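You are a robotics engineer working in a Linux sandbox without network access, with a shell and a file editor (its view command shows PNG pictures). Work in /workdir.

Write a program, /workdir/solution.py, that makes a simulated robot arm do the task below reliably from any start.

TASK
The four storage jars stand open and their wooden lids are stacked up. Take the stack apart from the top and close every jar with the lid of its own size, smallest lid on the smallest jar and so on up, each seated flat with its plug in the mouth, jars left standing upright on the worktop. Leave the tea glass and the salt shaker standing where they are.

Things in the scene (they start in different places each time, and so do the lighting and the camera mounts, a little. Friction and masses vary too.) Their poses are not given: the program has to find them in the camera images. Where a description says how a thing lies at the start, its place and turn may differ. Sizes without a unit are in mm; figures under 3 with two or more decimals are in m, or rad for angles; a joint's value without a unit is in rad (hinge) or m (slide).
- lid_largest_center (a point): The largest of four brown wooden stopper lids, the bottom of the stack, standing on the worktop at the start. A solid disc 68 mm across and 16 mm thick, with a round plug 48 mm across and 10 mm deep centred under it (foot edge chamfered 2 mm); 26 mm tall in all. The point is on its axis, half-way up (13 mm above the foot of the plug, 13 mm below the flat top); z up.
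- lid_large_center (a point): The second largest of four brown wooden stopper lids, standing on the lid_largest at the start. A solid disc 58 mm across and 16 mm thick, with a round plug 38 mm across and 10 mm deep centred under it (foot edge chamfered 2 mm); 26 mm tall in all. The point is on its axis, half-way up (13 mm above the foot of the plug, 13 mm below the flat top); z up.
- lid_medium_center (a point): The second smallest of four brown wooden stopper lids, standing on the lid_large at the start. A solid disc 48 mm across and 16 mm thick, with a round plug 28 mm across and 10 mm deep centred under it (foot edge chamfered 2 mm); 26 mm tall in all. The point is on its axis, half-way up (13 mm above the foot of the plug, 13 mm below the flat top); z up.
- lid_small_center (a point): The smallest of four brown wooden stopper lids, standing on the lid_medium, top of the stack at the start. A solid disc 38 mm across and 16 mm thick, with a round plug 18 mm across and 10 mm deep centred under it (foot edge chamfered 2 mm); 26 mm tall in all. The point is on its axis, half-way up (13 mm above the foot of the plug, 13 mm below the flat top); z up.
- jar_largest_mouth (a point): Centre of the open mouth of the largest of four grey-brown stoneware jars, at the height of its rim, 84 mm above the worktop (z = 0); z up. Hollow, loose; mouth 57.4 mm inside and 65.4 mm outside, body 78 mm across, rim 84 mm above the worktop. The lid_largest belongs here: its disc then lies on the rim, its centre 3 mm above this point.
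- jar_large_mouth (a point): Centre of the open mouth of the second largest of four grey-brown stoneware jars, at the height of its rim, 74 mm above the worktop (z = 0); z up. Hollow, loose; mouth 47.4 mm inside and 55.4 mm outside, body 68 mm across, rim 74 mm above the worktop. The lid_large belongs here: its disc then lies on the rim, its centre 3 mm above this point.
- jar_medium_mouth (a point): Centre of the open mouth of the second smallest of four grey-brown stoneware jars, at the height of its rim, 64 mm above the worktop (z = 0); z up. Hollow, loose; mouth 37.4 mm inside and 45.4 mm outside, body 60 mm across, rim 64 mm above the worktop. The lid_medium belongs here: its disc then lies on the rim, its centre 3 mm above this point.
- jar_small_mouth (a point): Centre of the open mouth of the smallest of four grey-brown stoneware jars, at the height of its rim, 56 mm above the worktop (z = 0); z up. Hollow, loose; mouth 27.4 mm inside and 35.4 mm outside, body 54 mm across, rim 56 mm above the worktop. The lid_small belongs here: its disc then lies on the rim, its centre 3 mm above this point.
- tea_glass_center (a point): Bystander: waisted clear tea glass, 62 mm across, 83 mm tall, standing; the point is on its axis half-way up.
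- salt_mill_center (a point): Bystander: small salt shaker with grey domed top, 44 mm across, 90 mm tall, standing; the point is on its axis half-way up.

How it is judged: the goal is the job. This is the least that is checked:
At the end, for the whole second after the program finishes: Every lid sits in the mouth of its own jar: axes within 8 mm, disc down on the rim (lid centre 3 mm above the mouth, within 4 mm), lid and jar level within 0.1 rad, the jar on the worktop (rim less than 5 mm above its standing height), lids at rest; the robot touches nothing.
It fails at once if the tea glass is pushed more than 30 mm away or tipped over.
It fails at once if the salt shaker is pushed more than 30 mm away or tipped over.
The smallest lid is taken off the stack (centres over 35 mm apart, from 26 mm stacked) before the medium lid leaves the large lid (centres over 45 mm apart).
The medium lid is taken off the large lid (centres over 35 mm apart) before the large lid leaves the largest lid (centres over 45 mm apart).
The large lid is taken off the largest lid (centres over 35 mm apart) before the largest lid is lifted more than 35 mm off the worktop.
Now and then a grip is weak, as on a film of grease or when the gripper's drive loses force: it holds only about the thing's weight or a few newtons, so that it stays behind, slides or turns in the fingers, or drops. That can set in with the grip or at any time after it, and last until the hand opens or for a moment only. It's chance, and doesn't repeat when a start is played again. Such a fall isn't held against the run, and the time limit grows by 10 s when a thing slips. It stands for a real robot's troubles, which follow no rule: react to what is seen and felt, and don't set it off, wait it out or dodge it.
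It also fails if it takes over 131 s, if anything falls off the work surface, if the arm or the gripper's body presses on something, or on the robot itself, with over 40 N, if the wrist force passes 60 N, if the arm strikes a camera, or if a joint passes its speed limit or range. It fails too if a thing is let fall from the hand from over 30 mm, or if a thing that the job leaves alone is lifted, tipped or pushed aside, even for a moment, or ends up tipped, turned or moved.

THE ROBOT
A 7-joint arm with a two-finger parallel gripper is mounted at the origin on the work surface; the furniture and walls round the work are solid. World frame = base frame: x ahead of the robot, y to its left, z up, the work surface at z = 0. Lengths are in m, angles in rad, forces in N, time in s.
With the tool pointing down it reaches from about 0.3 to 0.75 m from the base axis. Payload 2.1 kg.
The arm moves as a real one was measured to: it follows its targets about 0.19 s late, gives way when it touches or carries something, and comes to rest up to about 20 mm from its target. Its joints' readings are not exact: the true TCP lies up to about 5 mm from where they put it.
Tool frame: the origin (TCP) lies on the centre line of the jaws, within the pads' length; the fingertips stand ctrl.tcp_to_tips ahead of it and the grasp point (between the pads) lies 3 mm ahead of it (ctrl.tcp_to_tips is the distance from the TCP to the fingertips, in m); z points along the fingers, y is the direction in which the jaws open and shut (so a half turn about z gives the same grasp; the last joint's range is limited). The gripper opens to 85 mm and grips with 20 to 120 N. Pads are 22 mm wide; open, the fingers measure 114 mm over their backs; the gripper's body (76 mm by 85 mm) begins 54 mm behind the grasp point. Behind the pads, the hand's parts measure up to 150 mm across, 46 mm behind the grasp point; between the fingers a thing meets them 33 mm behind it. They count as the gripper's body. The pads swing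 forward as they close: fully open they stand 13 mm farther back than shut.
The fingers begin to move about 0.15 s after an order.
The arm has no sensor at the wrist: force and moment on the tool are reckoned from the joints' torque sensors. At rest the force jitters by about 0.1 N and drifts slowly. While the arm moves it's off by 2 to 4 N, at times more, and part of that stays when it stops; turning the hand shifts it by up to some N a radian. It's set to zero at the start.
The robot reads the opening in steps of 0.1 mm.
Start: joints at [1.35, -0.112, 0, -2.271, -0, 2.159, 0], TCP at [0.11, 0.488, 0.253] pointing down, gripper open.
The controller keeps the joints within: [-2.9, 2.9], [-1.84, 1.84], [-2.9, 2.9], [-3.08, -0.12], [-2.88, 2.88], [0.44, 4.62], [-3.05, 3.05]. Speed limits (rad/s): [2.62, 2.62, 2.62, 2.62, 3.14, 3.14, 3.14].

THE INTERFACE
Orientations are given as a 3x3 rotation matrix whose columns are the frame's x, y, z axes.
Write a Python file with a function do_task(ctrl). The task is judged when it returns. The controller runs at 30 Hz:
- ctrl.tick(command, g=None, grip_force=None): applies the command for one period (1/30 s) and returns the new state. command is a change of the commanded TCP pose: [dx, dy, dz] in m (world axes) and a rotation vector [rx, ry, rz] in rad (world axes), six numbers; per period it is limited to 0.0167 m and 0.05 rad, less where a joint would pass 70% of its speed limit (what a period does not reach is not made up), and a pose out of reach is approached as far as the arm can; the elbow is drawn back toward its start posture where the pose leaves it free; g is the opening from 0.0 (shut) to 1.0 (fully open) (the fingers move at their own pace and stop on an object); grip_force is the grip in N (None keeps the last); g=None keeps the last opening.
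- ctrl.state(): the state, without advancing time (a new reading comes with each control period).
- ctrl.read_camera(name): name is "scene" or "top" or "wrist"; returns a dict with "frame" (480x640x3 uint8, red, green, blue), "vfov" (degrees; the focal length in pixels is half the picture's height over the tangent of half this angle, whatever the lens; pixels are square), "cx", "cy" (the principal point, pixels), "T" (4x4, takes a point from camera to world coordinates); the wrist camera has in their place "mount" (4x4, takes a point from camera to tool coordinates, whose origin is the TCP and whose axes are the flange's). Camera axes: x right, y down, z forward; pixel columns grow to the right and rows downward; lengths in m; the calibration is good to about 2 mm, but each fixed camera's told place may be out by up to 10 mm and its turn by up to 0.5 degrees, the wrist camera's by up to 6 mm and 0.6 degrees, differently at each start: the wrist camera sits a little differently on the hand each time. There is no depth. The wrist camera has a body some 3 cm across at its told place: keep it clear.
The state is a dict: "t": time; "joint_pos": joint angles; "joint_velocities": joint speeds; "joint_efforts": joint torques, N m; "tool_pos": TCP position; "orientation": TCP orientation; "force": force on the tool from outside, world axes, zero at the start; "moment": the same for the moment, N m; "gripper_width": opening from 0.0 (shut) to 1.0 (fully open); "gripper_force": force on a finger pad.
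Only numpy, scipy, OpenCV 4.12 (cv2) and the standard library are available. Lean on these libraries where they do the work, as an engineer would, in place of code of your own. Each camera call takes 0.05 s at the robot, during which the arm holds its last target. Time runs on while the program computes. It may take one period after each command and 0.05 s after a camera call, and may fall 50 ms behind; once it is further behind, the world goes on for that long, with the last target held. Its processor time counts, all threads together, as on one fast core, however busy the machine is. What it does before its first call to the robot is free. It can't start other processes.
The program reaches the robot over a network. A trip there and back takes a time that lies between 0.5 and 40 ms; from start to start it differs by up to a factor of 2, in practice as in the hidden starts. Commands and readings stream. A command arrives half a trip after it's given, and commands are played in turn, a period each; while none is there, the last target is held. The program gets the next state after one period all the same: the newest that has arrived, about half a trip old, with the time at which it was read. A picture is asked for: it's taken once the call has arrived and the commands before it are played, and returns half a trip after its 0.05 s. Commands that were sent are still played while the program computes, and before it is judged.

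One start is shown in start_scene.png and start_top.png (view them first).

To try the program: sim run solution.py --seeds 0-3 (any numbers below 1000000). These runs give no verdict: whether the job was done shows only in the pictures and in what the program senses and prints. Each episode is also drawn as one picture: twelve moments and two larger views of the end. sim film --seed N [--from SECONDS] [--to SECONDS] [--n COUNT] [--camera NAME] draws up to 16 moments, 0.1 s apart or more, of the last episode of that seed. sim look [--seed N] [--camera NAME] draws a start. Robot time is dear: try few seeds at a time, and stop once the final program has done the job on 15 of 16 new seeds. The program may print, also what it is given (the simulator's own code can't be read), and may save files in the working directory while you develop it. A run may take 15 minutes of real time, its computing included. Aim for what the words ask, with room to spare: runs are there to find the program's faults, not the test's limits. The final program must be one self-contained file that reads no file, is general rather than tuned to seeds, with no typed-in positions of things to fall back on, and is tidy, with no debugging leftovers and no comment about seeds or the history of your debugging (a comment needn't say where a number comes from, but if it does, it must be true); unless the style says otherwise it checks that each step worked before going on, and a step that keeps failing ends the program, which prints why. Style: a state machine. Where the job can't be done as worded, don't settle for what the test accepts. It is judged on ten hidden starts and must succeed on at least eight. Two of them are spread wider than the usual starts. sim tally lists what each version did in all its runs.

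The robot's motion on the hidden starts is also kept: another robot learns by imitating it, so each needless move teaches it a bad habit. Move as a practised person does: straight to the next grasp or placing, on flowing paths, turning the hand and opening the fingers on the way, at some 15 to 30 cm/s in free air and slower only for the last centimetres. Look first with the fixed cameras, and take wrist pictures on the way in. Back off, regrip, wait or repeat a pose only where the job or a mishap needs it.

View /workdir/start_scene.png

View /workdir/start_top.png

```bash
cd /workdir; ls -la; sim --help; sim run --help; sim look --help; sim film --help; nproc; python3 -c "import numpy,scipy,cv2;print(numpy.__version__,scipy.__version__,cv2.__version__)"
```

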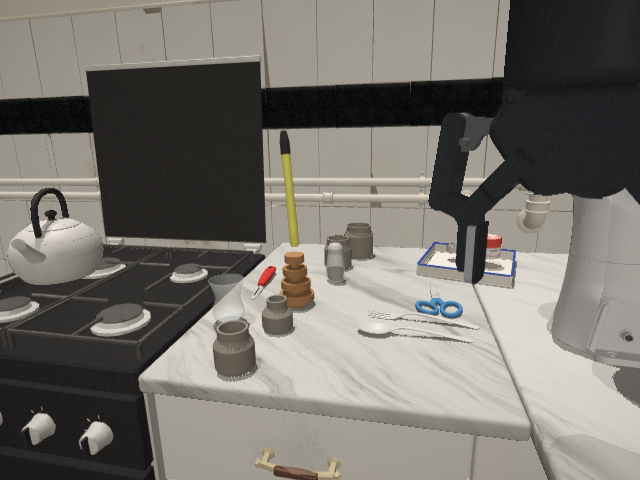

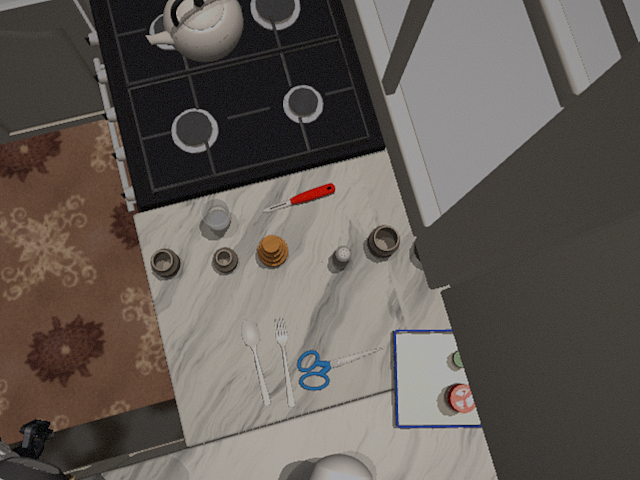

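```text
total 948
drwxr-xr-x  3 agent agent   4096 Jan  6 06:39 .
drwxr-xr-x 23 root  root    4096 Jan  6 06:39 ..
drwxr-xr-x  2 agent agent   4096 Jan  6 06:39 pics
-rw-r--r--  1 agent agent 432049 Jan  1  1970 start_scene.png
-rw-r--r--  1 agent agent 523071 Jan  1  1970 start_top.png
usage: sim [-h] {run,look,film,tally} ...

positional arguments:
  {run,look,film,tally}

options:
  -h, --help            show this help message and exit
usage: sim run [-h] [--seeds SEEDS] [--film] program

positional arguments:
  program

options:
  -h, --help     show this help message and exit
  --seeds SEEDS
  --film
usage: sim look [-h] [--seed SEED] [--camera CAMERA]

options:
  -h, --help       show this help message and exit
  --seed SEED
  --camera CAMERA
usage: sim film [-h] [--seed SEED] [--from START] [--to STOP] [--n N]
                [--camera CAMERA]

options:
  -h, --help       show this help message and exit
  --seed SEED
  --from START
  --to STOP
  --n N
  --camera CAMERA
4
2.3.5 1.16.1 4.12.0
```

```bash
cd /workdir; for s in 0 1 2 3 4 5; do for c in scene top wrist; do sim look --seed $s --camera $c; done; done; ls pics; sim tally
```

```text
picture: /workdir/pics/look_1.png
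picture: /workdir/pics/look_2.png
picture: /workdir/pics/look_3.png
picture: /workdir/pics/look_4.png
picture: /workdir/pics/look_5.png
picture: /workdir/pics/look_6.png
picture: /workdir/pics/look_7.png
picture: /workdir/pics/look_8.png
picture: /workdir/pics/look_9.png
picture: /workdir/pics/look_10.png
picture: /workdir/pics/look_11.png
picture: /workdir/pics/look_12.png
picture: /workdir/pics/look_13.png
picture: /workdir/pics/look_14.png
picture: /workdir/pics/look_15.png
picture: /workdir/pics/look_16.png
picture: /workdir/pics/look_17.png
picture: /workdir/pics/look_18.png
look_1.png
look_10.png
look_11.png
look_12.png
look_13.png
look_14.png
look_15.png
look_16.png
look_17.png
look_18.png
look_2.png
look_3.png
look_4.png
look_5.png
look_6.png
look_7.png
look_8.png
look_9.png
no runs yet
```

```bash
cd /workdir; python3 -c "
import cv2,numpy as np
for k in range(2):
  rows=[np.hstack([cv2.imread(f'pics/look_{3*s+c+1}.png') for c in range(3)]) for s in range(3*k,3*k+3)]
  cv2.imwrite(f'm{k}.png',np.vstack(rows)); print(rows[0].shape)
"
```

View /workdir/m0.png

View /workdir/m1.png

```text
(480, 1920, 3)
(480, 1920, 3)
```

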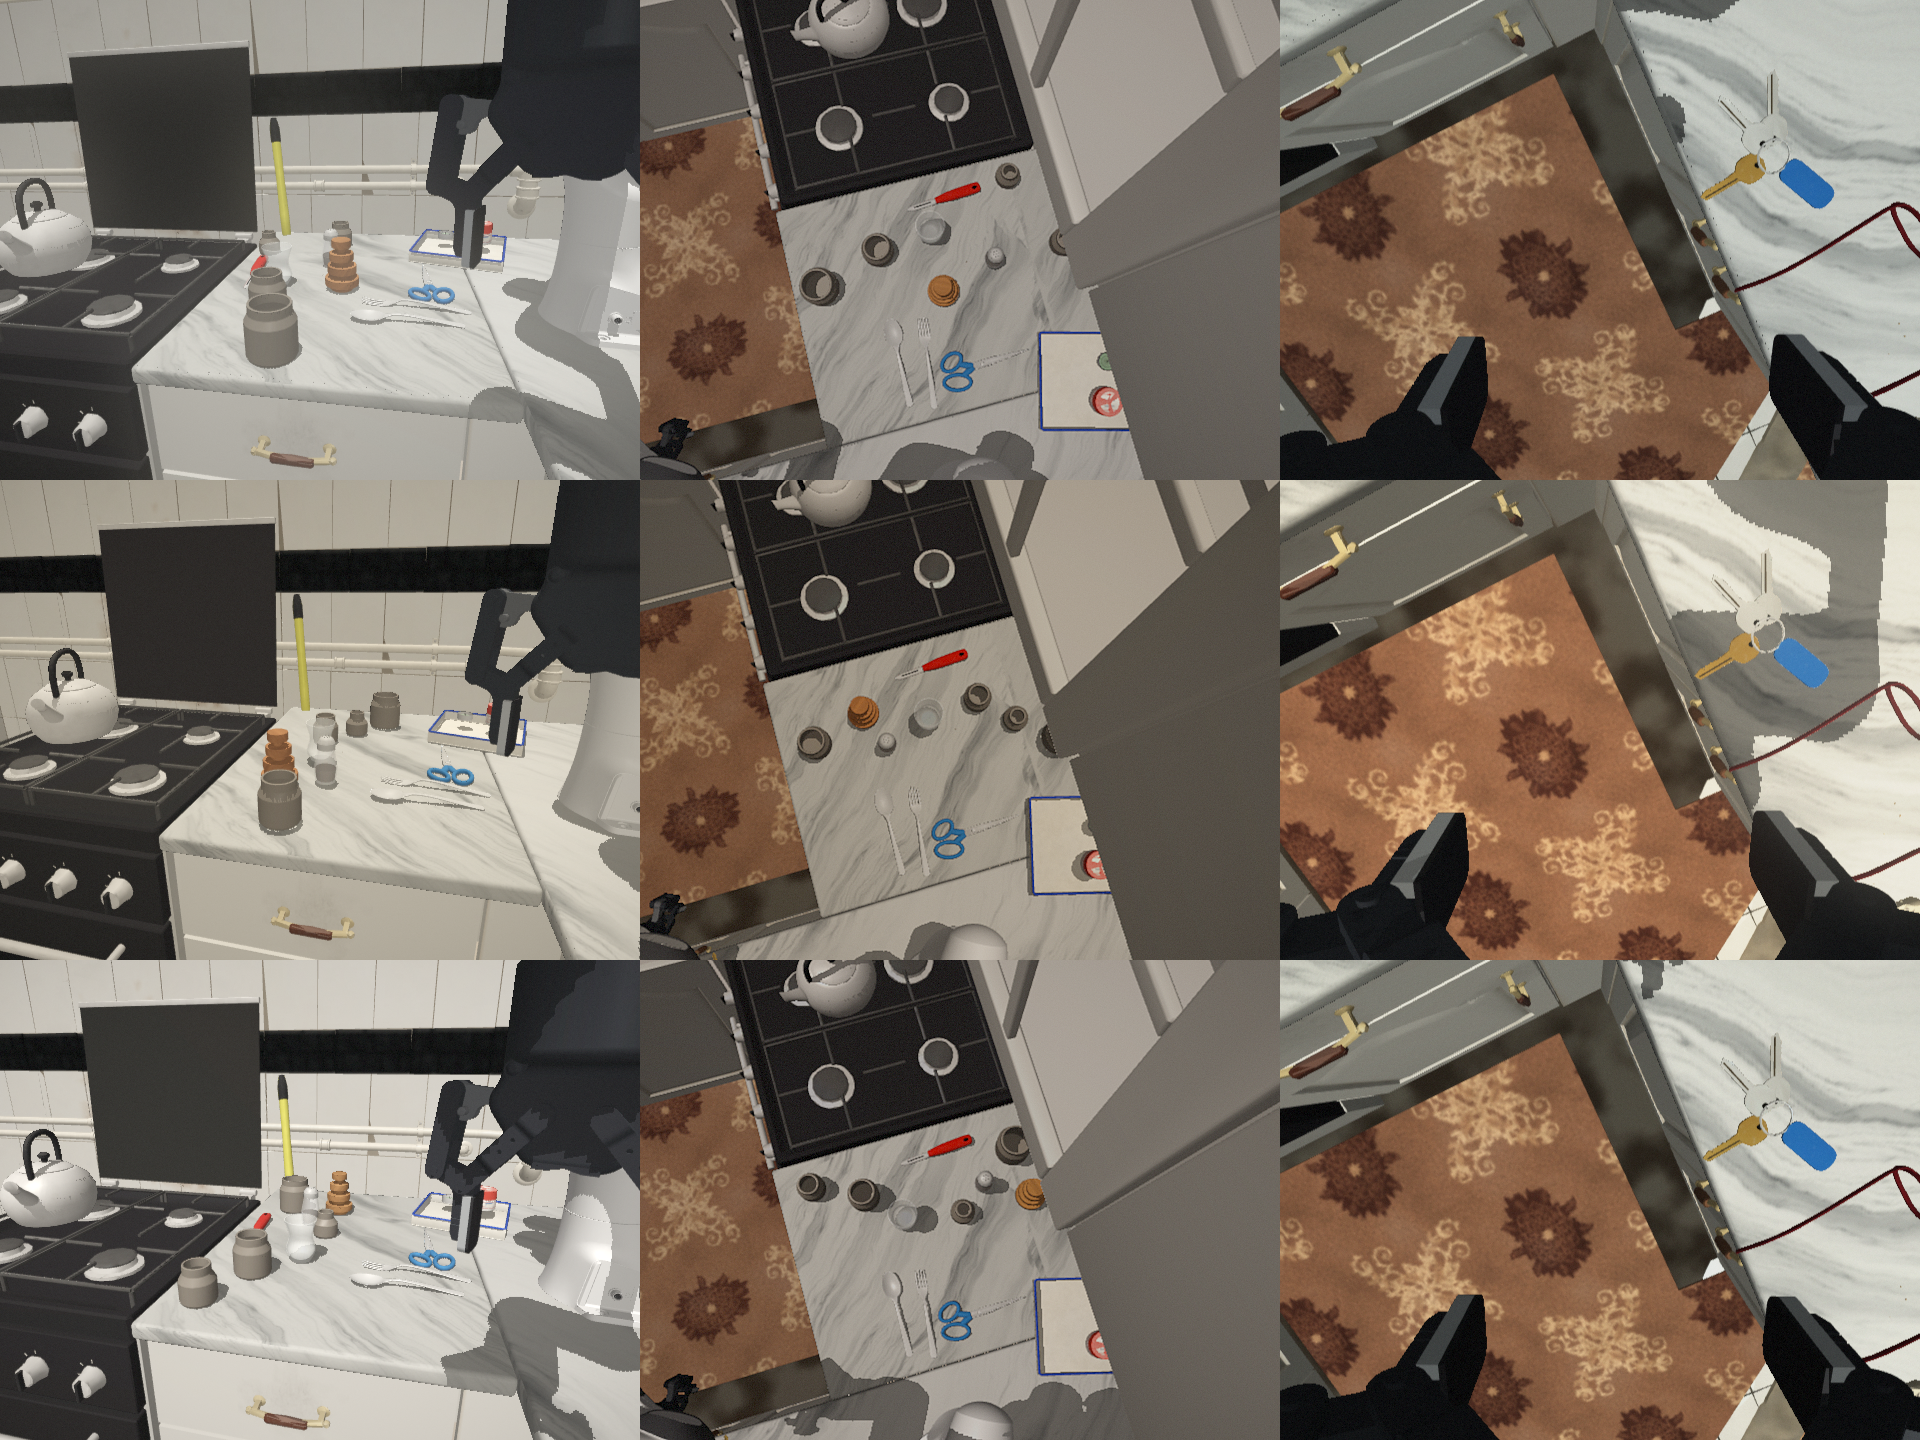

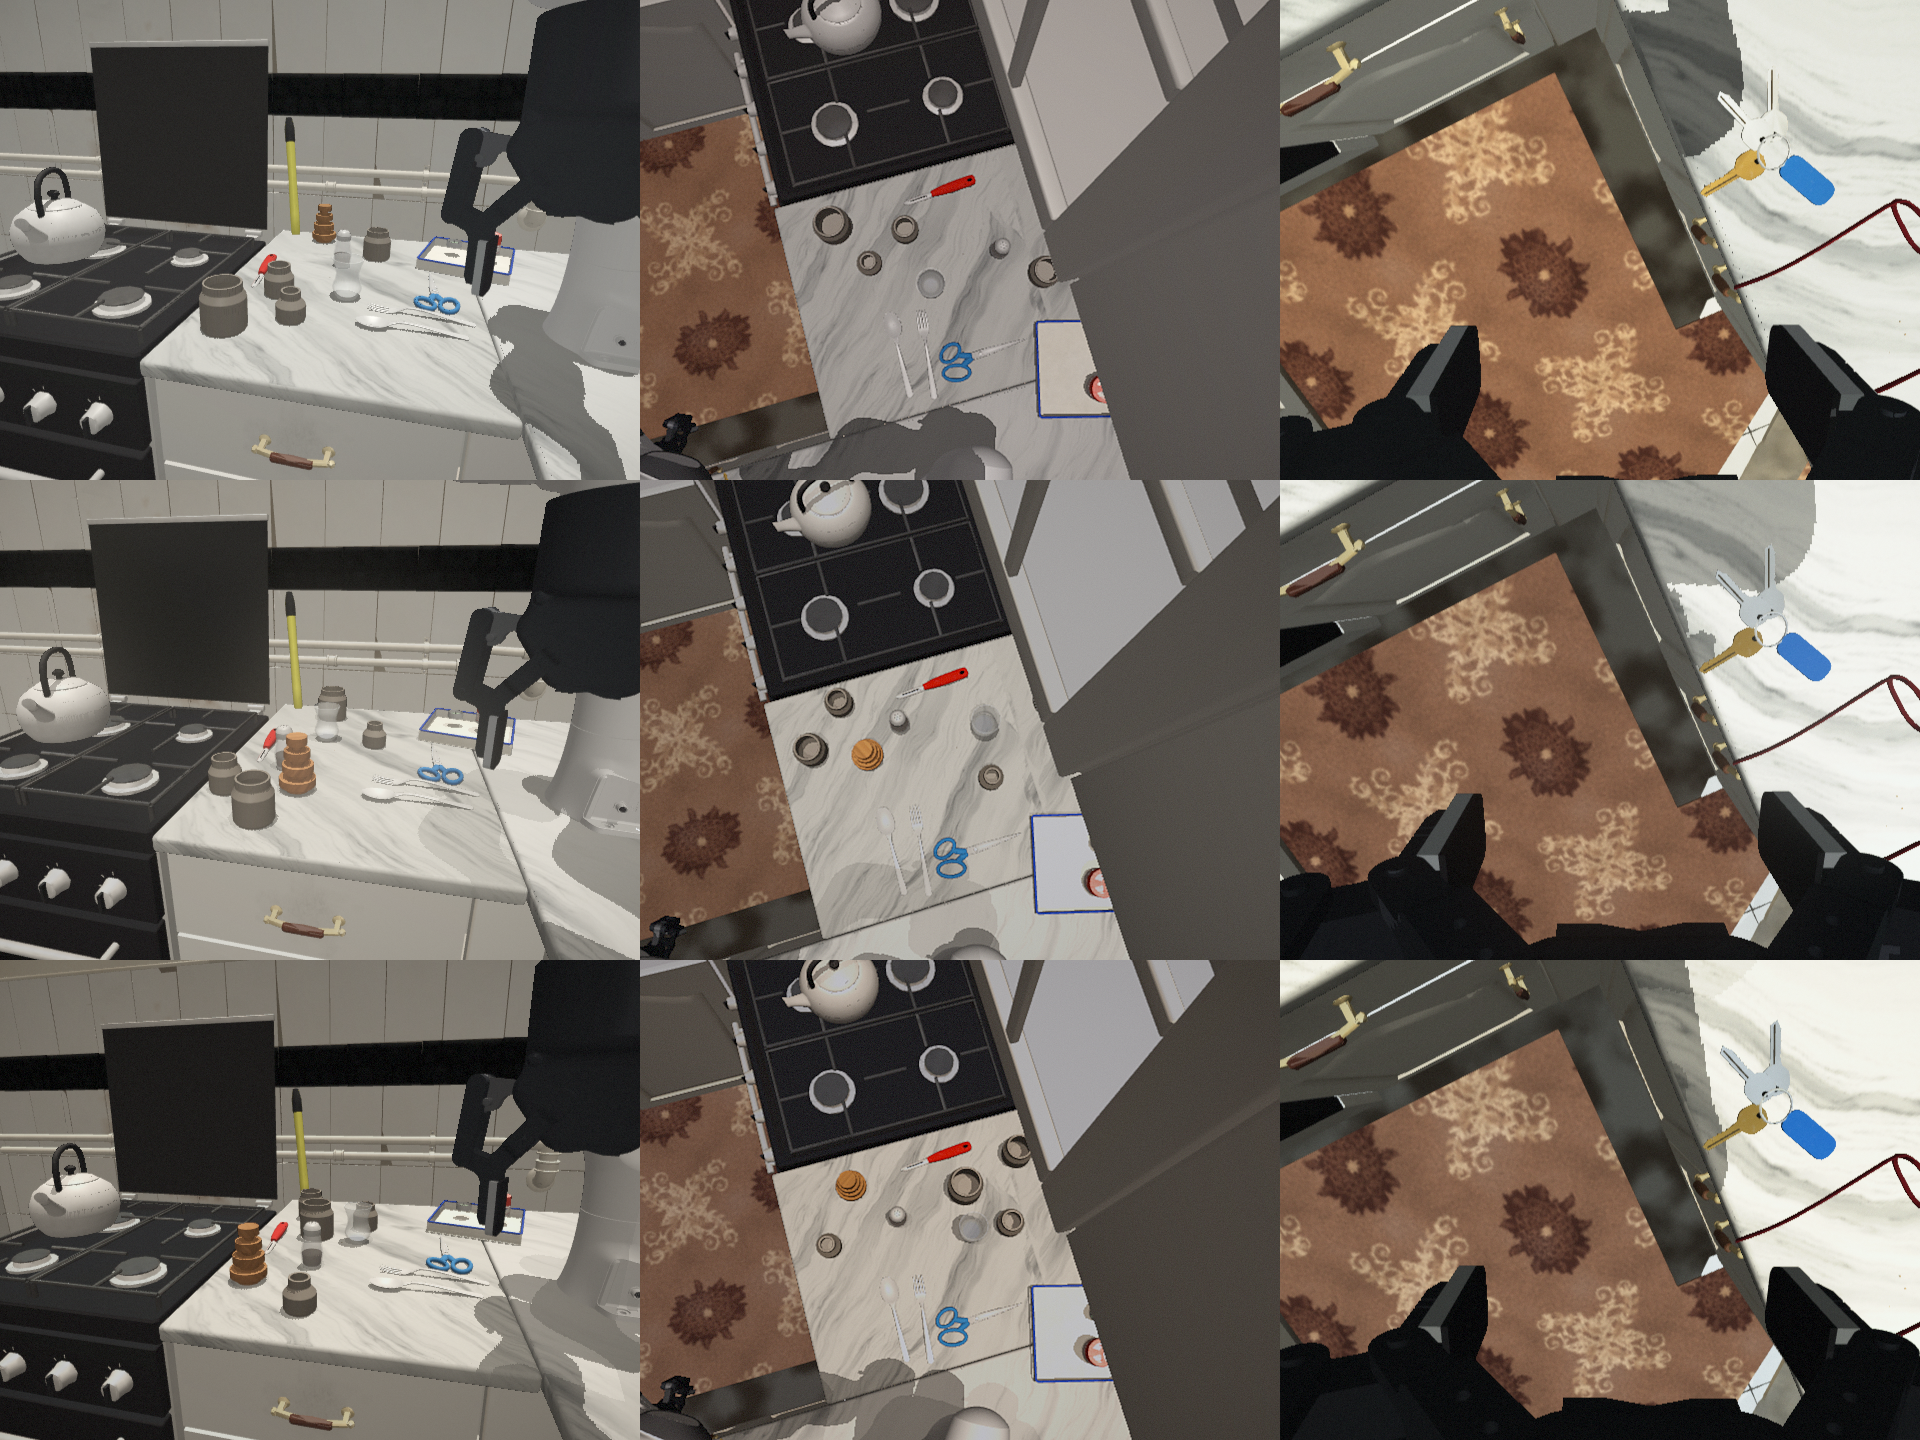

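```bash
cd /workdir; mkdir -p dev data; cat > dev/p0.py <<'E'
import numpy as np, pickle, time
np.set_printoptions(precision=4,suppress=True,linewidth=150)
def do_task(ctrl):
    print([a for a in dir(ctrl) if not a.startswith('_')], ctrl.tcp_to_tips)
    s=ctrl.state(); print(s)
    d={}
    for n in ('scene','top','wrist'):
        d[n]=c=ctrl.read_camera(n); print(n,{k:v for k,v in c.items() if k!='frame'}, ctrl.state()['t'])
    d['state']=s
    pickle.dump(d,open('/workdir/data/p0.pkl','wb'))
E
sim run dev/p0.py --seeds 0; ls data pics
```

```text
seed 0: ran (1.51 s)
  peaks (forces smoothed over 0.04 s; joint_speed as a share of its limit): {'wrist_N': 0.05, 'joint_speed': 0.0}
  printed:
    ['IKError', 'read_camera', 'state', 'tcp_to_tips', 'tick'] 0.022
    {'t': 0.0, 'joint_pos': array([ 1.35  , -0.1049,  0.    , -2.2702, -0.    ,  2.159 ,  0.    ]), 'joint_velocities': array([-0.001 , -0.0001, -0.0008, -0.0002,  0.0005,  0.002 ,  0.0003]), 'joint_efforts': array([ -0.0058, -27.8724,  -0.0975,  23.3765,   0.6592,   2.5636,   0.0651]), 'tool_pos': array([0.1094, 0.4875, 0.2502]), 'orientation': array([[ 0.219 ,  0.9757, -0.0014],
           [ 0.9757, -0.219 , -0.0061],
           [-0.0062,  0.    , -1.    ]]), 'force': array([0., 0., 0.]), 'moment': array([-0.0015, -0.001 , -0.0023]), 'gripper_force': 0.0, 'gripper_width': 0.9993793911007026}
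    scene {'vfov': 60.979270699224614, 'cx': 314.47300799441837, 'cy': 238.36664434891554, 'T': array([[-0.9029, -0.1064,  0.4165,  0.1324],
           [-0.4292,  0.2765, -0.8598,  0.7388],
           [-0.0237, -0.9551, -0.2953,  0.3384],
           [ 0.    ,  0.    ,  0.    ,  1.    ]])} 0.0583
    top {'vfov': 41.42414443382715, 'cx': 307.8310092806286, 'cy': 239.02392340117413, 'T': array([[-0.0002, -0.9845,  0.1756,  0.2959],
           [-0.9995, -0.0053, -0.0305,  0.0719],
           [ 0.031 , -0.1755, -0.984 ,  1.3834],
           [ 0.    ,  0.    ,  0.    ,  1.    ]])} 0.1333
    wrist {'vfov': 53.28137428544396, 'cx': 314.4705644450129, 'cy': 241.94433519589015, 'mount': array([[-0.0005,  0.9586,  0.2846, -0.0719],
           [-1.    , -0.0001, -0.0012,  0.0086],
           [-0.0012, -0.2846,  0.9586, -0.1204],
           [ 0.    ,  0.    ,  0.    ,  1.    ]])} 0.2
1 run
data:
p0.pkl

pics:
look_1.png
look_10.png
look_11.png
look_12.png
look_13.png
look_14.png
look_15.png
look_16.png
look_17.png
look_18.png
look_2.png
look_3.png
look_4.png
look_5.png
look_6.png
look_7.png
look_8.png
look_9.png
```

```bash
cd /workdir; cat > dev/g.py <<'E'
import pickle,numpy as np,cv2
np.set_printoptions(precision=3,suppress=True)
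d=pickle.load(open('data/p0.pkl','rb'))
def K(c):
    f=240/np.tan(np.radians(c['vfov']/2)); return np.array([[f,0,c['cx']],[0,f,c['cy']],[0,0,1]])
def bp(c,u,v,z):
    r=c['T'][:3,:3]@np.linalg.solve(K(c),[u,v,1]); o=c['T'][:3,3]; return o+r*(z-o[2])/r[2]
c=d['top']
for n,p,z in [('corner',(139,211),0),('corner2',(391,148),0),('c3',(186,440),0),('jar',(178,286),.084),('jar',(238,248),.074),('small',(369,173),.056),('hid',(424,241),.064),('stack',(303,286),.104),('tray',(400,333),.02)]: print(n,bp(c,*p,z))
ims=[]
for n in('top','scene'):
    c=d[n]
    xs=np.arange(0.9,-0.1,-0.001); ys=np.arange(0.6,-0.5,-0.001)
    X,Y=np.meshgrid(xs,ys,indexing='ij'); P=np.stack([X,Y,0*X],-1)
    q=(P-c['T'][:3,3])@c['T'][:3,:3]@K(c).T
    im=cv2.remap(c['frame'][...,::-1].copy(),(q[...,0]/q[...,2]).astype('f4'),(q[...,1]/q[...,2]).astype('f4'),cv2.INTER_LINEAR)
    for i in range(0,1000,100): cv2.line(im,(0,i),(1100,i),(0,255,0),1); cv2.putText(im,'%.1f'%xs[i],(0,i-2),0,.5,(0,0,255))
    for i in range(0,1100,100): cv2.line(im,(i,0),(i,1000),(0,255,0),1); cv2.putText(im,'%.1f'%ys[i],(i,12),0,.5,(0,0,255))
    ims.append(im)
cv2.imwrite('o.png',np.hstack(ims))
cv2.imwrite('o2.png',np.hstack([cv2.resize(d[n]['frame'][...,::-1],None,fx=1.6,fy=1.6,interpolation=cv2.INTER_CUBIC) for n in('scene','top')]))
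E
python3 dev/g.py
```

View /workdir/o.png

View /workdir/o2.png

```text
corner [0.604 0.403 0.   ]
corner2 [ 0.755 -0.161  0.   ]
c3 [0.116 0.283 0.   ]
jar [0.429 0.297 0.084]
jar [0.51  0.177 0.074]
small [ 0.679 -0.102  0.056]
hid [ 0.528 -0.216  0.064]
stack [0.428 0.042 0.104]
tray [ 0.336 -0.167  0.02 ]
```

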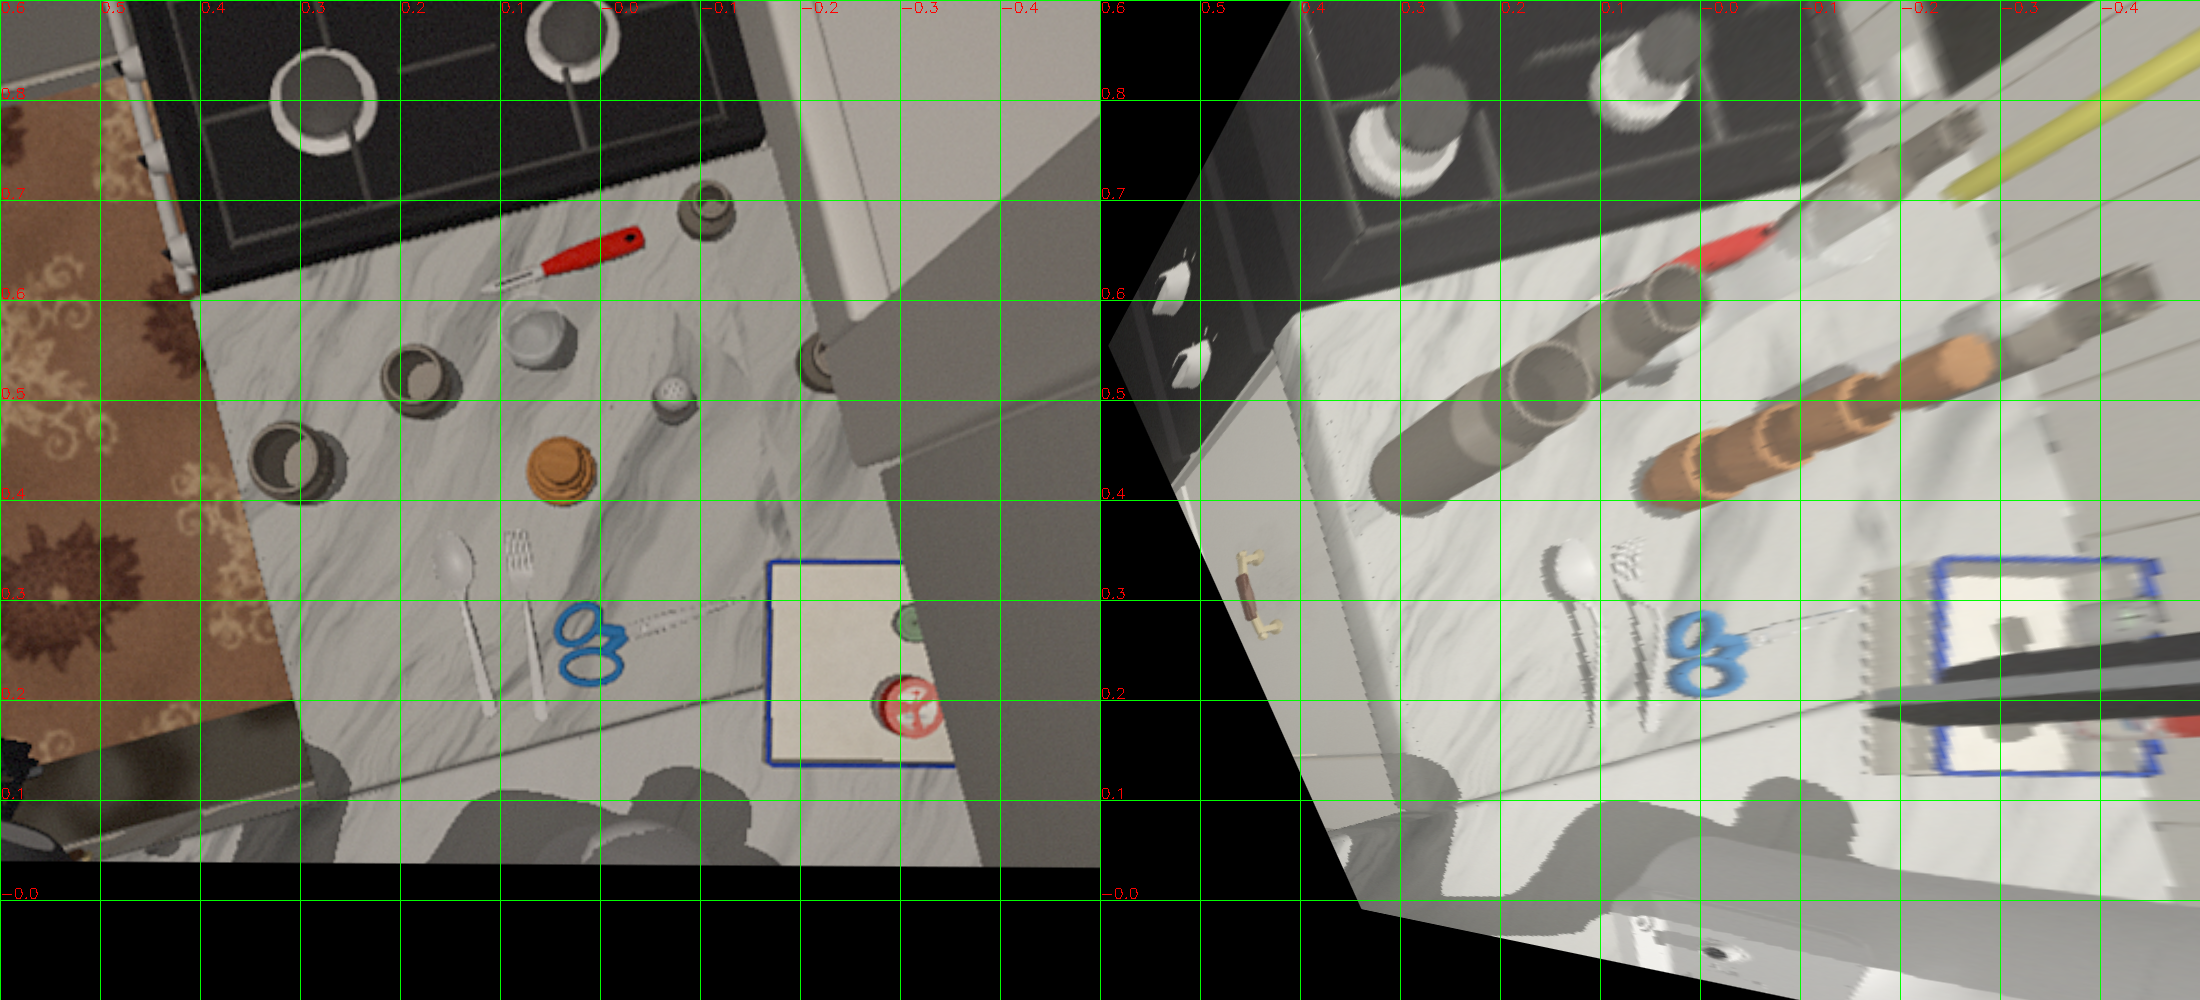

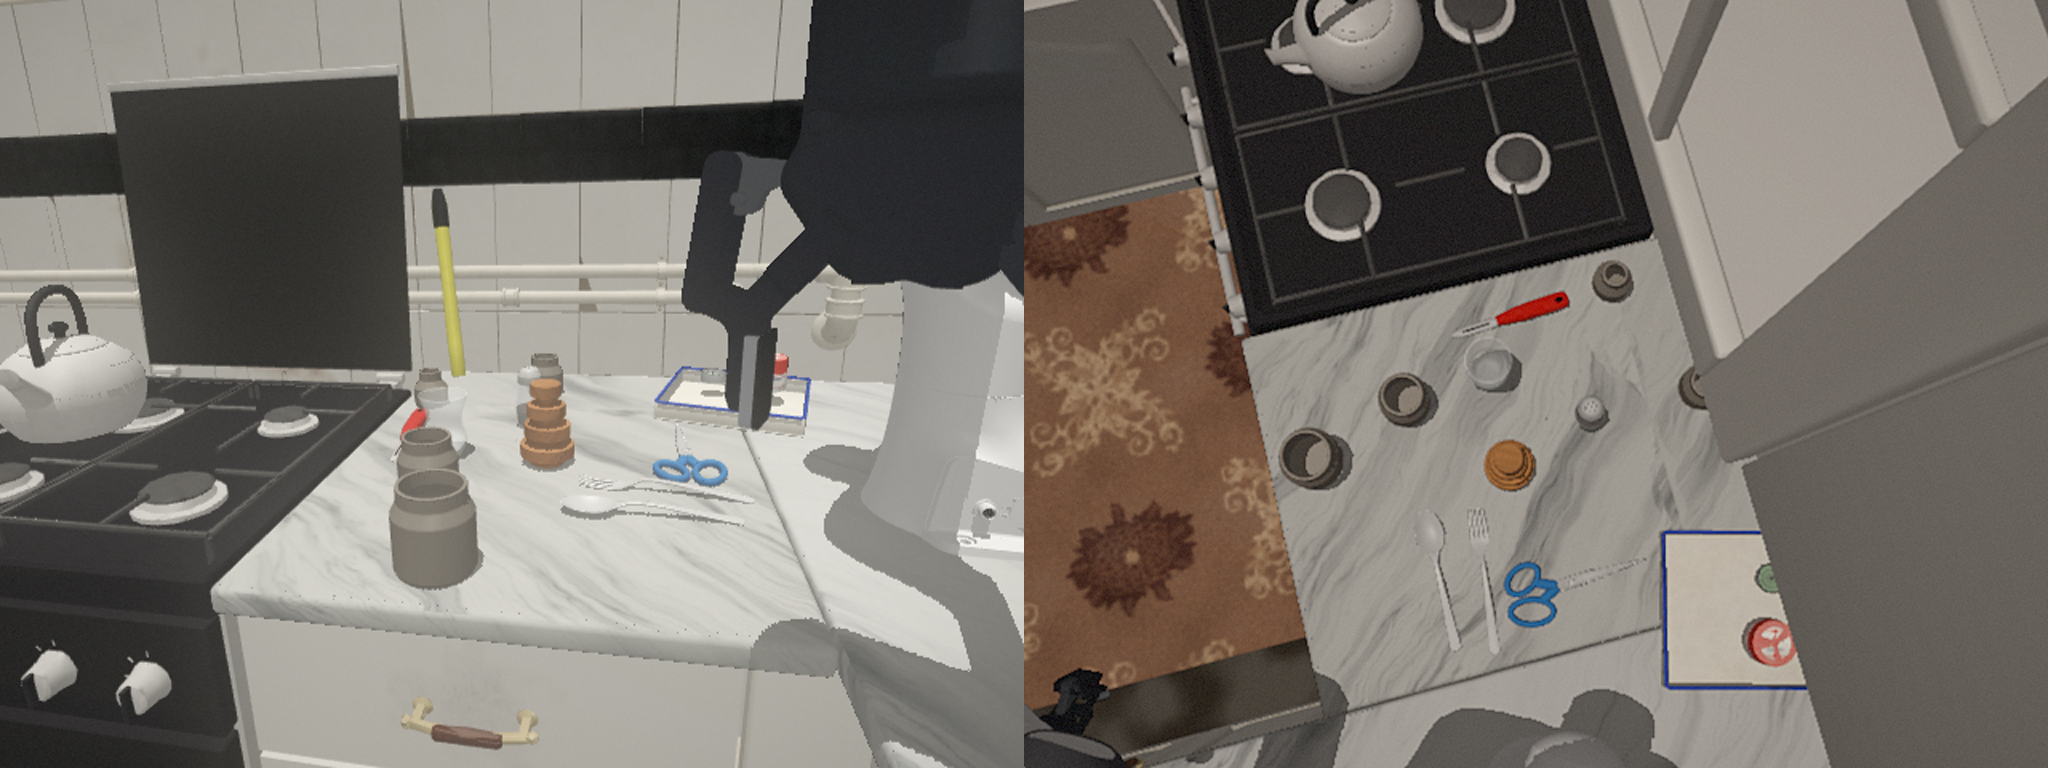

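```bash
cd /workdir; cat > dev/p1.py <<'E'
import numpy as np, pickle, time, os
from scipy.spatial.transform import Rotation as Rot
def do_task(ctrl):
    s=ctrl.state(); log=[]; pics=[]
    def snap(n):
        a=ctrl.state(); c=ctrl.read_camera(n); c['name']=n; c['s0']=a; c['s1']=ctrl.state(); c['i']=len(log); pics.append(c)
    for n in ('scene','top','wrist'): snap(n)
    p=np.array([0.11,0.488,0.253]); yaw=1.35
    def go(q,y,T,hold,g=None):
        nonlocal p,yaw
        p0,y0=p.copy(),yaw; n=int(T*30)
        for i in range(1,n+hold+1):
            u=min(1,i/n); u=u*u*(3-2*u)
            pn=p0+(np.array(q)-p0)*u; yn=y0+(y-y0)*u
            s=ctrl.tick([*(pn-p),0,0,yn-yaw],g); p,yaw=pn,yn
            log.append((p.copy(),yaw,s))
            if i%12==0 and i<n: snap('wrist')
        snap('wrist')
    go([0.48,0.22,0.22],0.4,2.0,25)
    go([0.55,0.03,0.17],0.0,1.2,25,0.6)
    go([0.57,-0.13,0.17],-0.3,1.0,25,0.3)
    snap('scene'); snap('top')
    go([0.57,-0.125,0.17],-0.3,0.2,20)
    go([0.575,-0.125,0.17],-0.3,0.2,20)
    go([0.575,-0.125,0.14],-0.3,0.5,20,1.0)
    k=len([f for f in os.listdir('/workdir/data') if f.startswith('p1')])
    pickle.dump((log,pics),open('/workdir/data/p1_%d_%d.pkl'%(k,int(pics[0]['cx']*1000)),'wb'))
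E
sim run dev/p1.py --seeds 0-2; ls data
```

```text
seed 0: ran (12.37 s, 0.07 s of it while the program computed)
  peaks (forces smoothed over 0.04 s; joint_speed as a share of its limit): {'wrist_N': 1.92, 'joint_speed': 0.18}
seed 1: ran (12.3 s)
  peaks (forces smoothed over 0.04 s; joint_speed as a share of its limit): {'wrist_N': 2.08, 'joint_speed': 0.18}
seed 2: ran (12.45 s)
  peaks (forces smoothed over 0.04 s; joint_speed as a share of its limit): {'wrist_N': 2.1, 'joint_speed': 0.18}
seed 0 drawn, picture: /workdir/pics/film_4_0.png
seed 1 drawn, picture: /workdir/pics/film_4_1.png
seed 2 drawn, picture: /workdir/pics/film_4_2.png
3 run
p0.pkl
p1_0_314473.pkl
p1_1_314473.pkl
p1_2_314473.pkl
```

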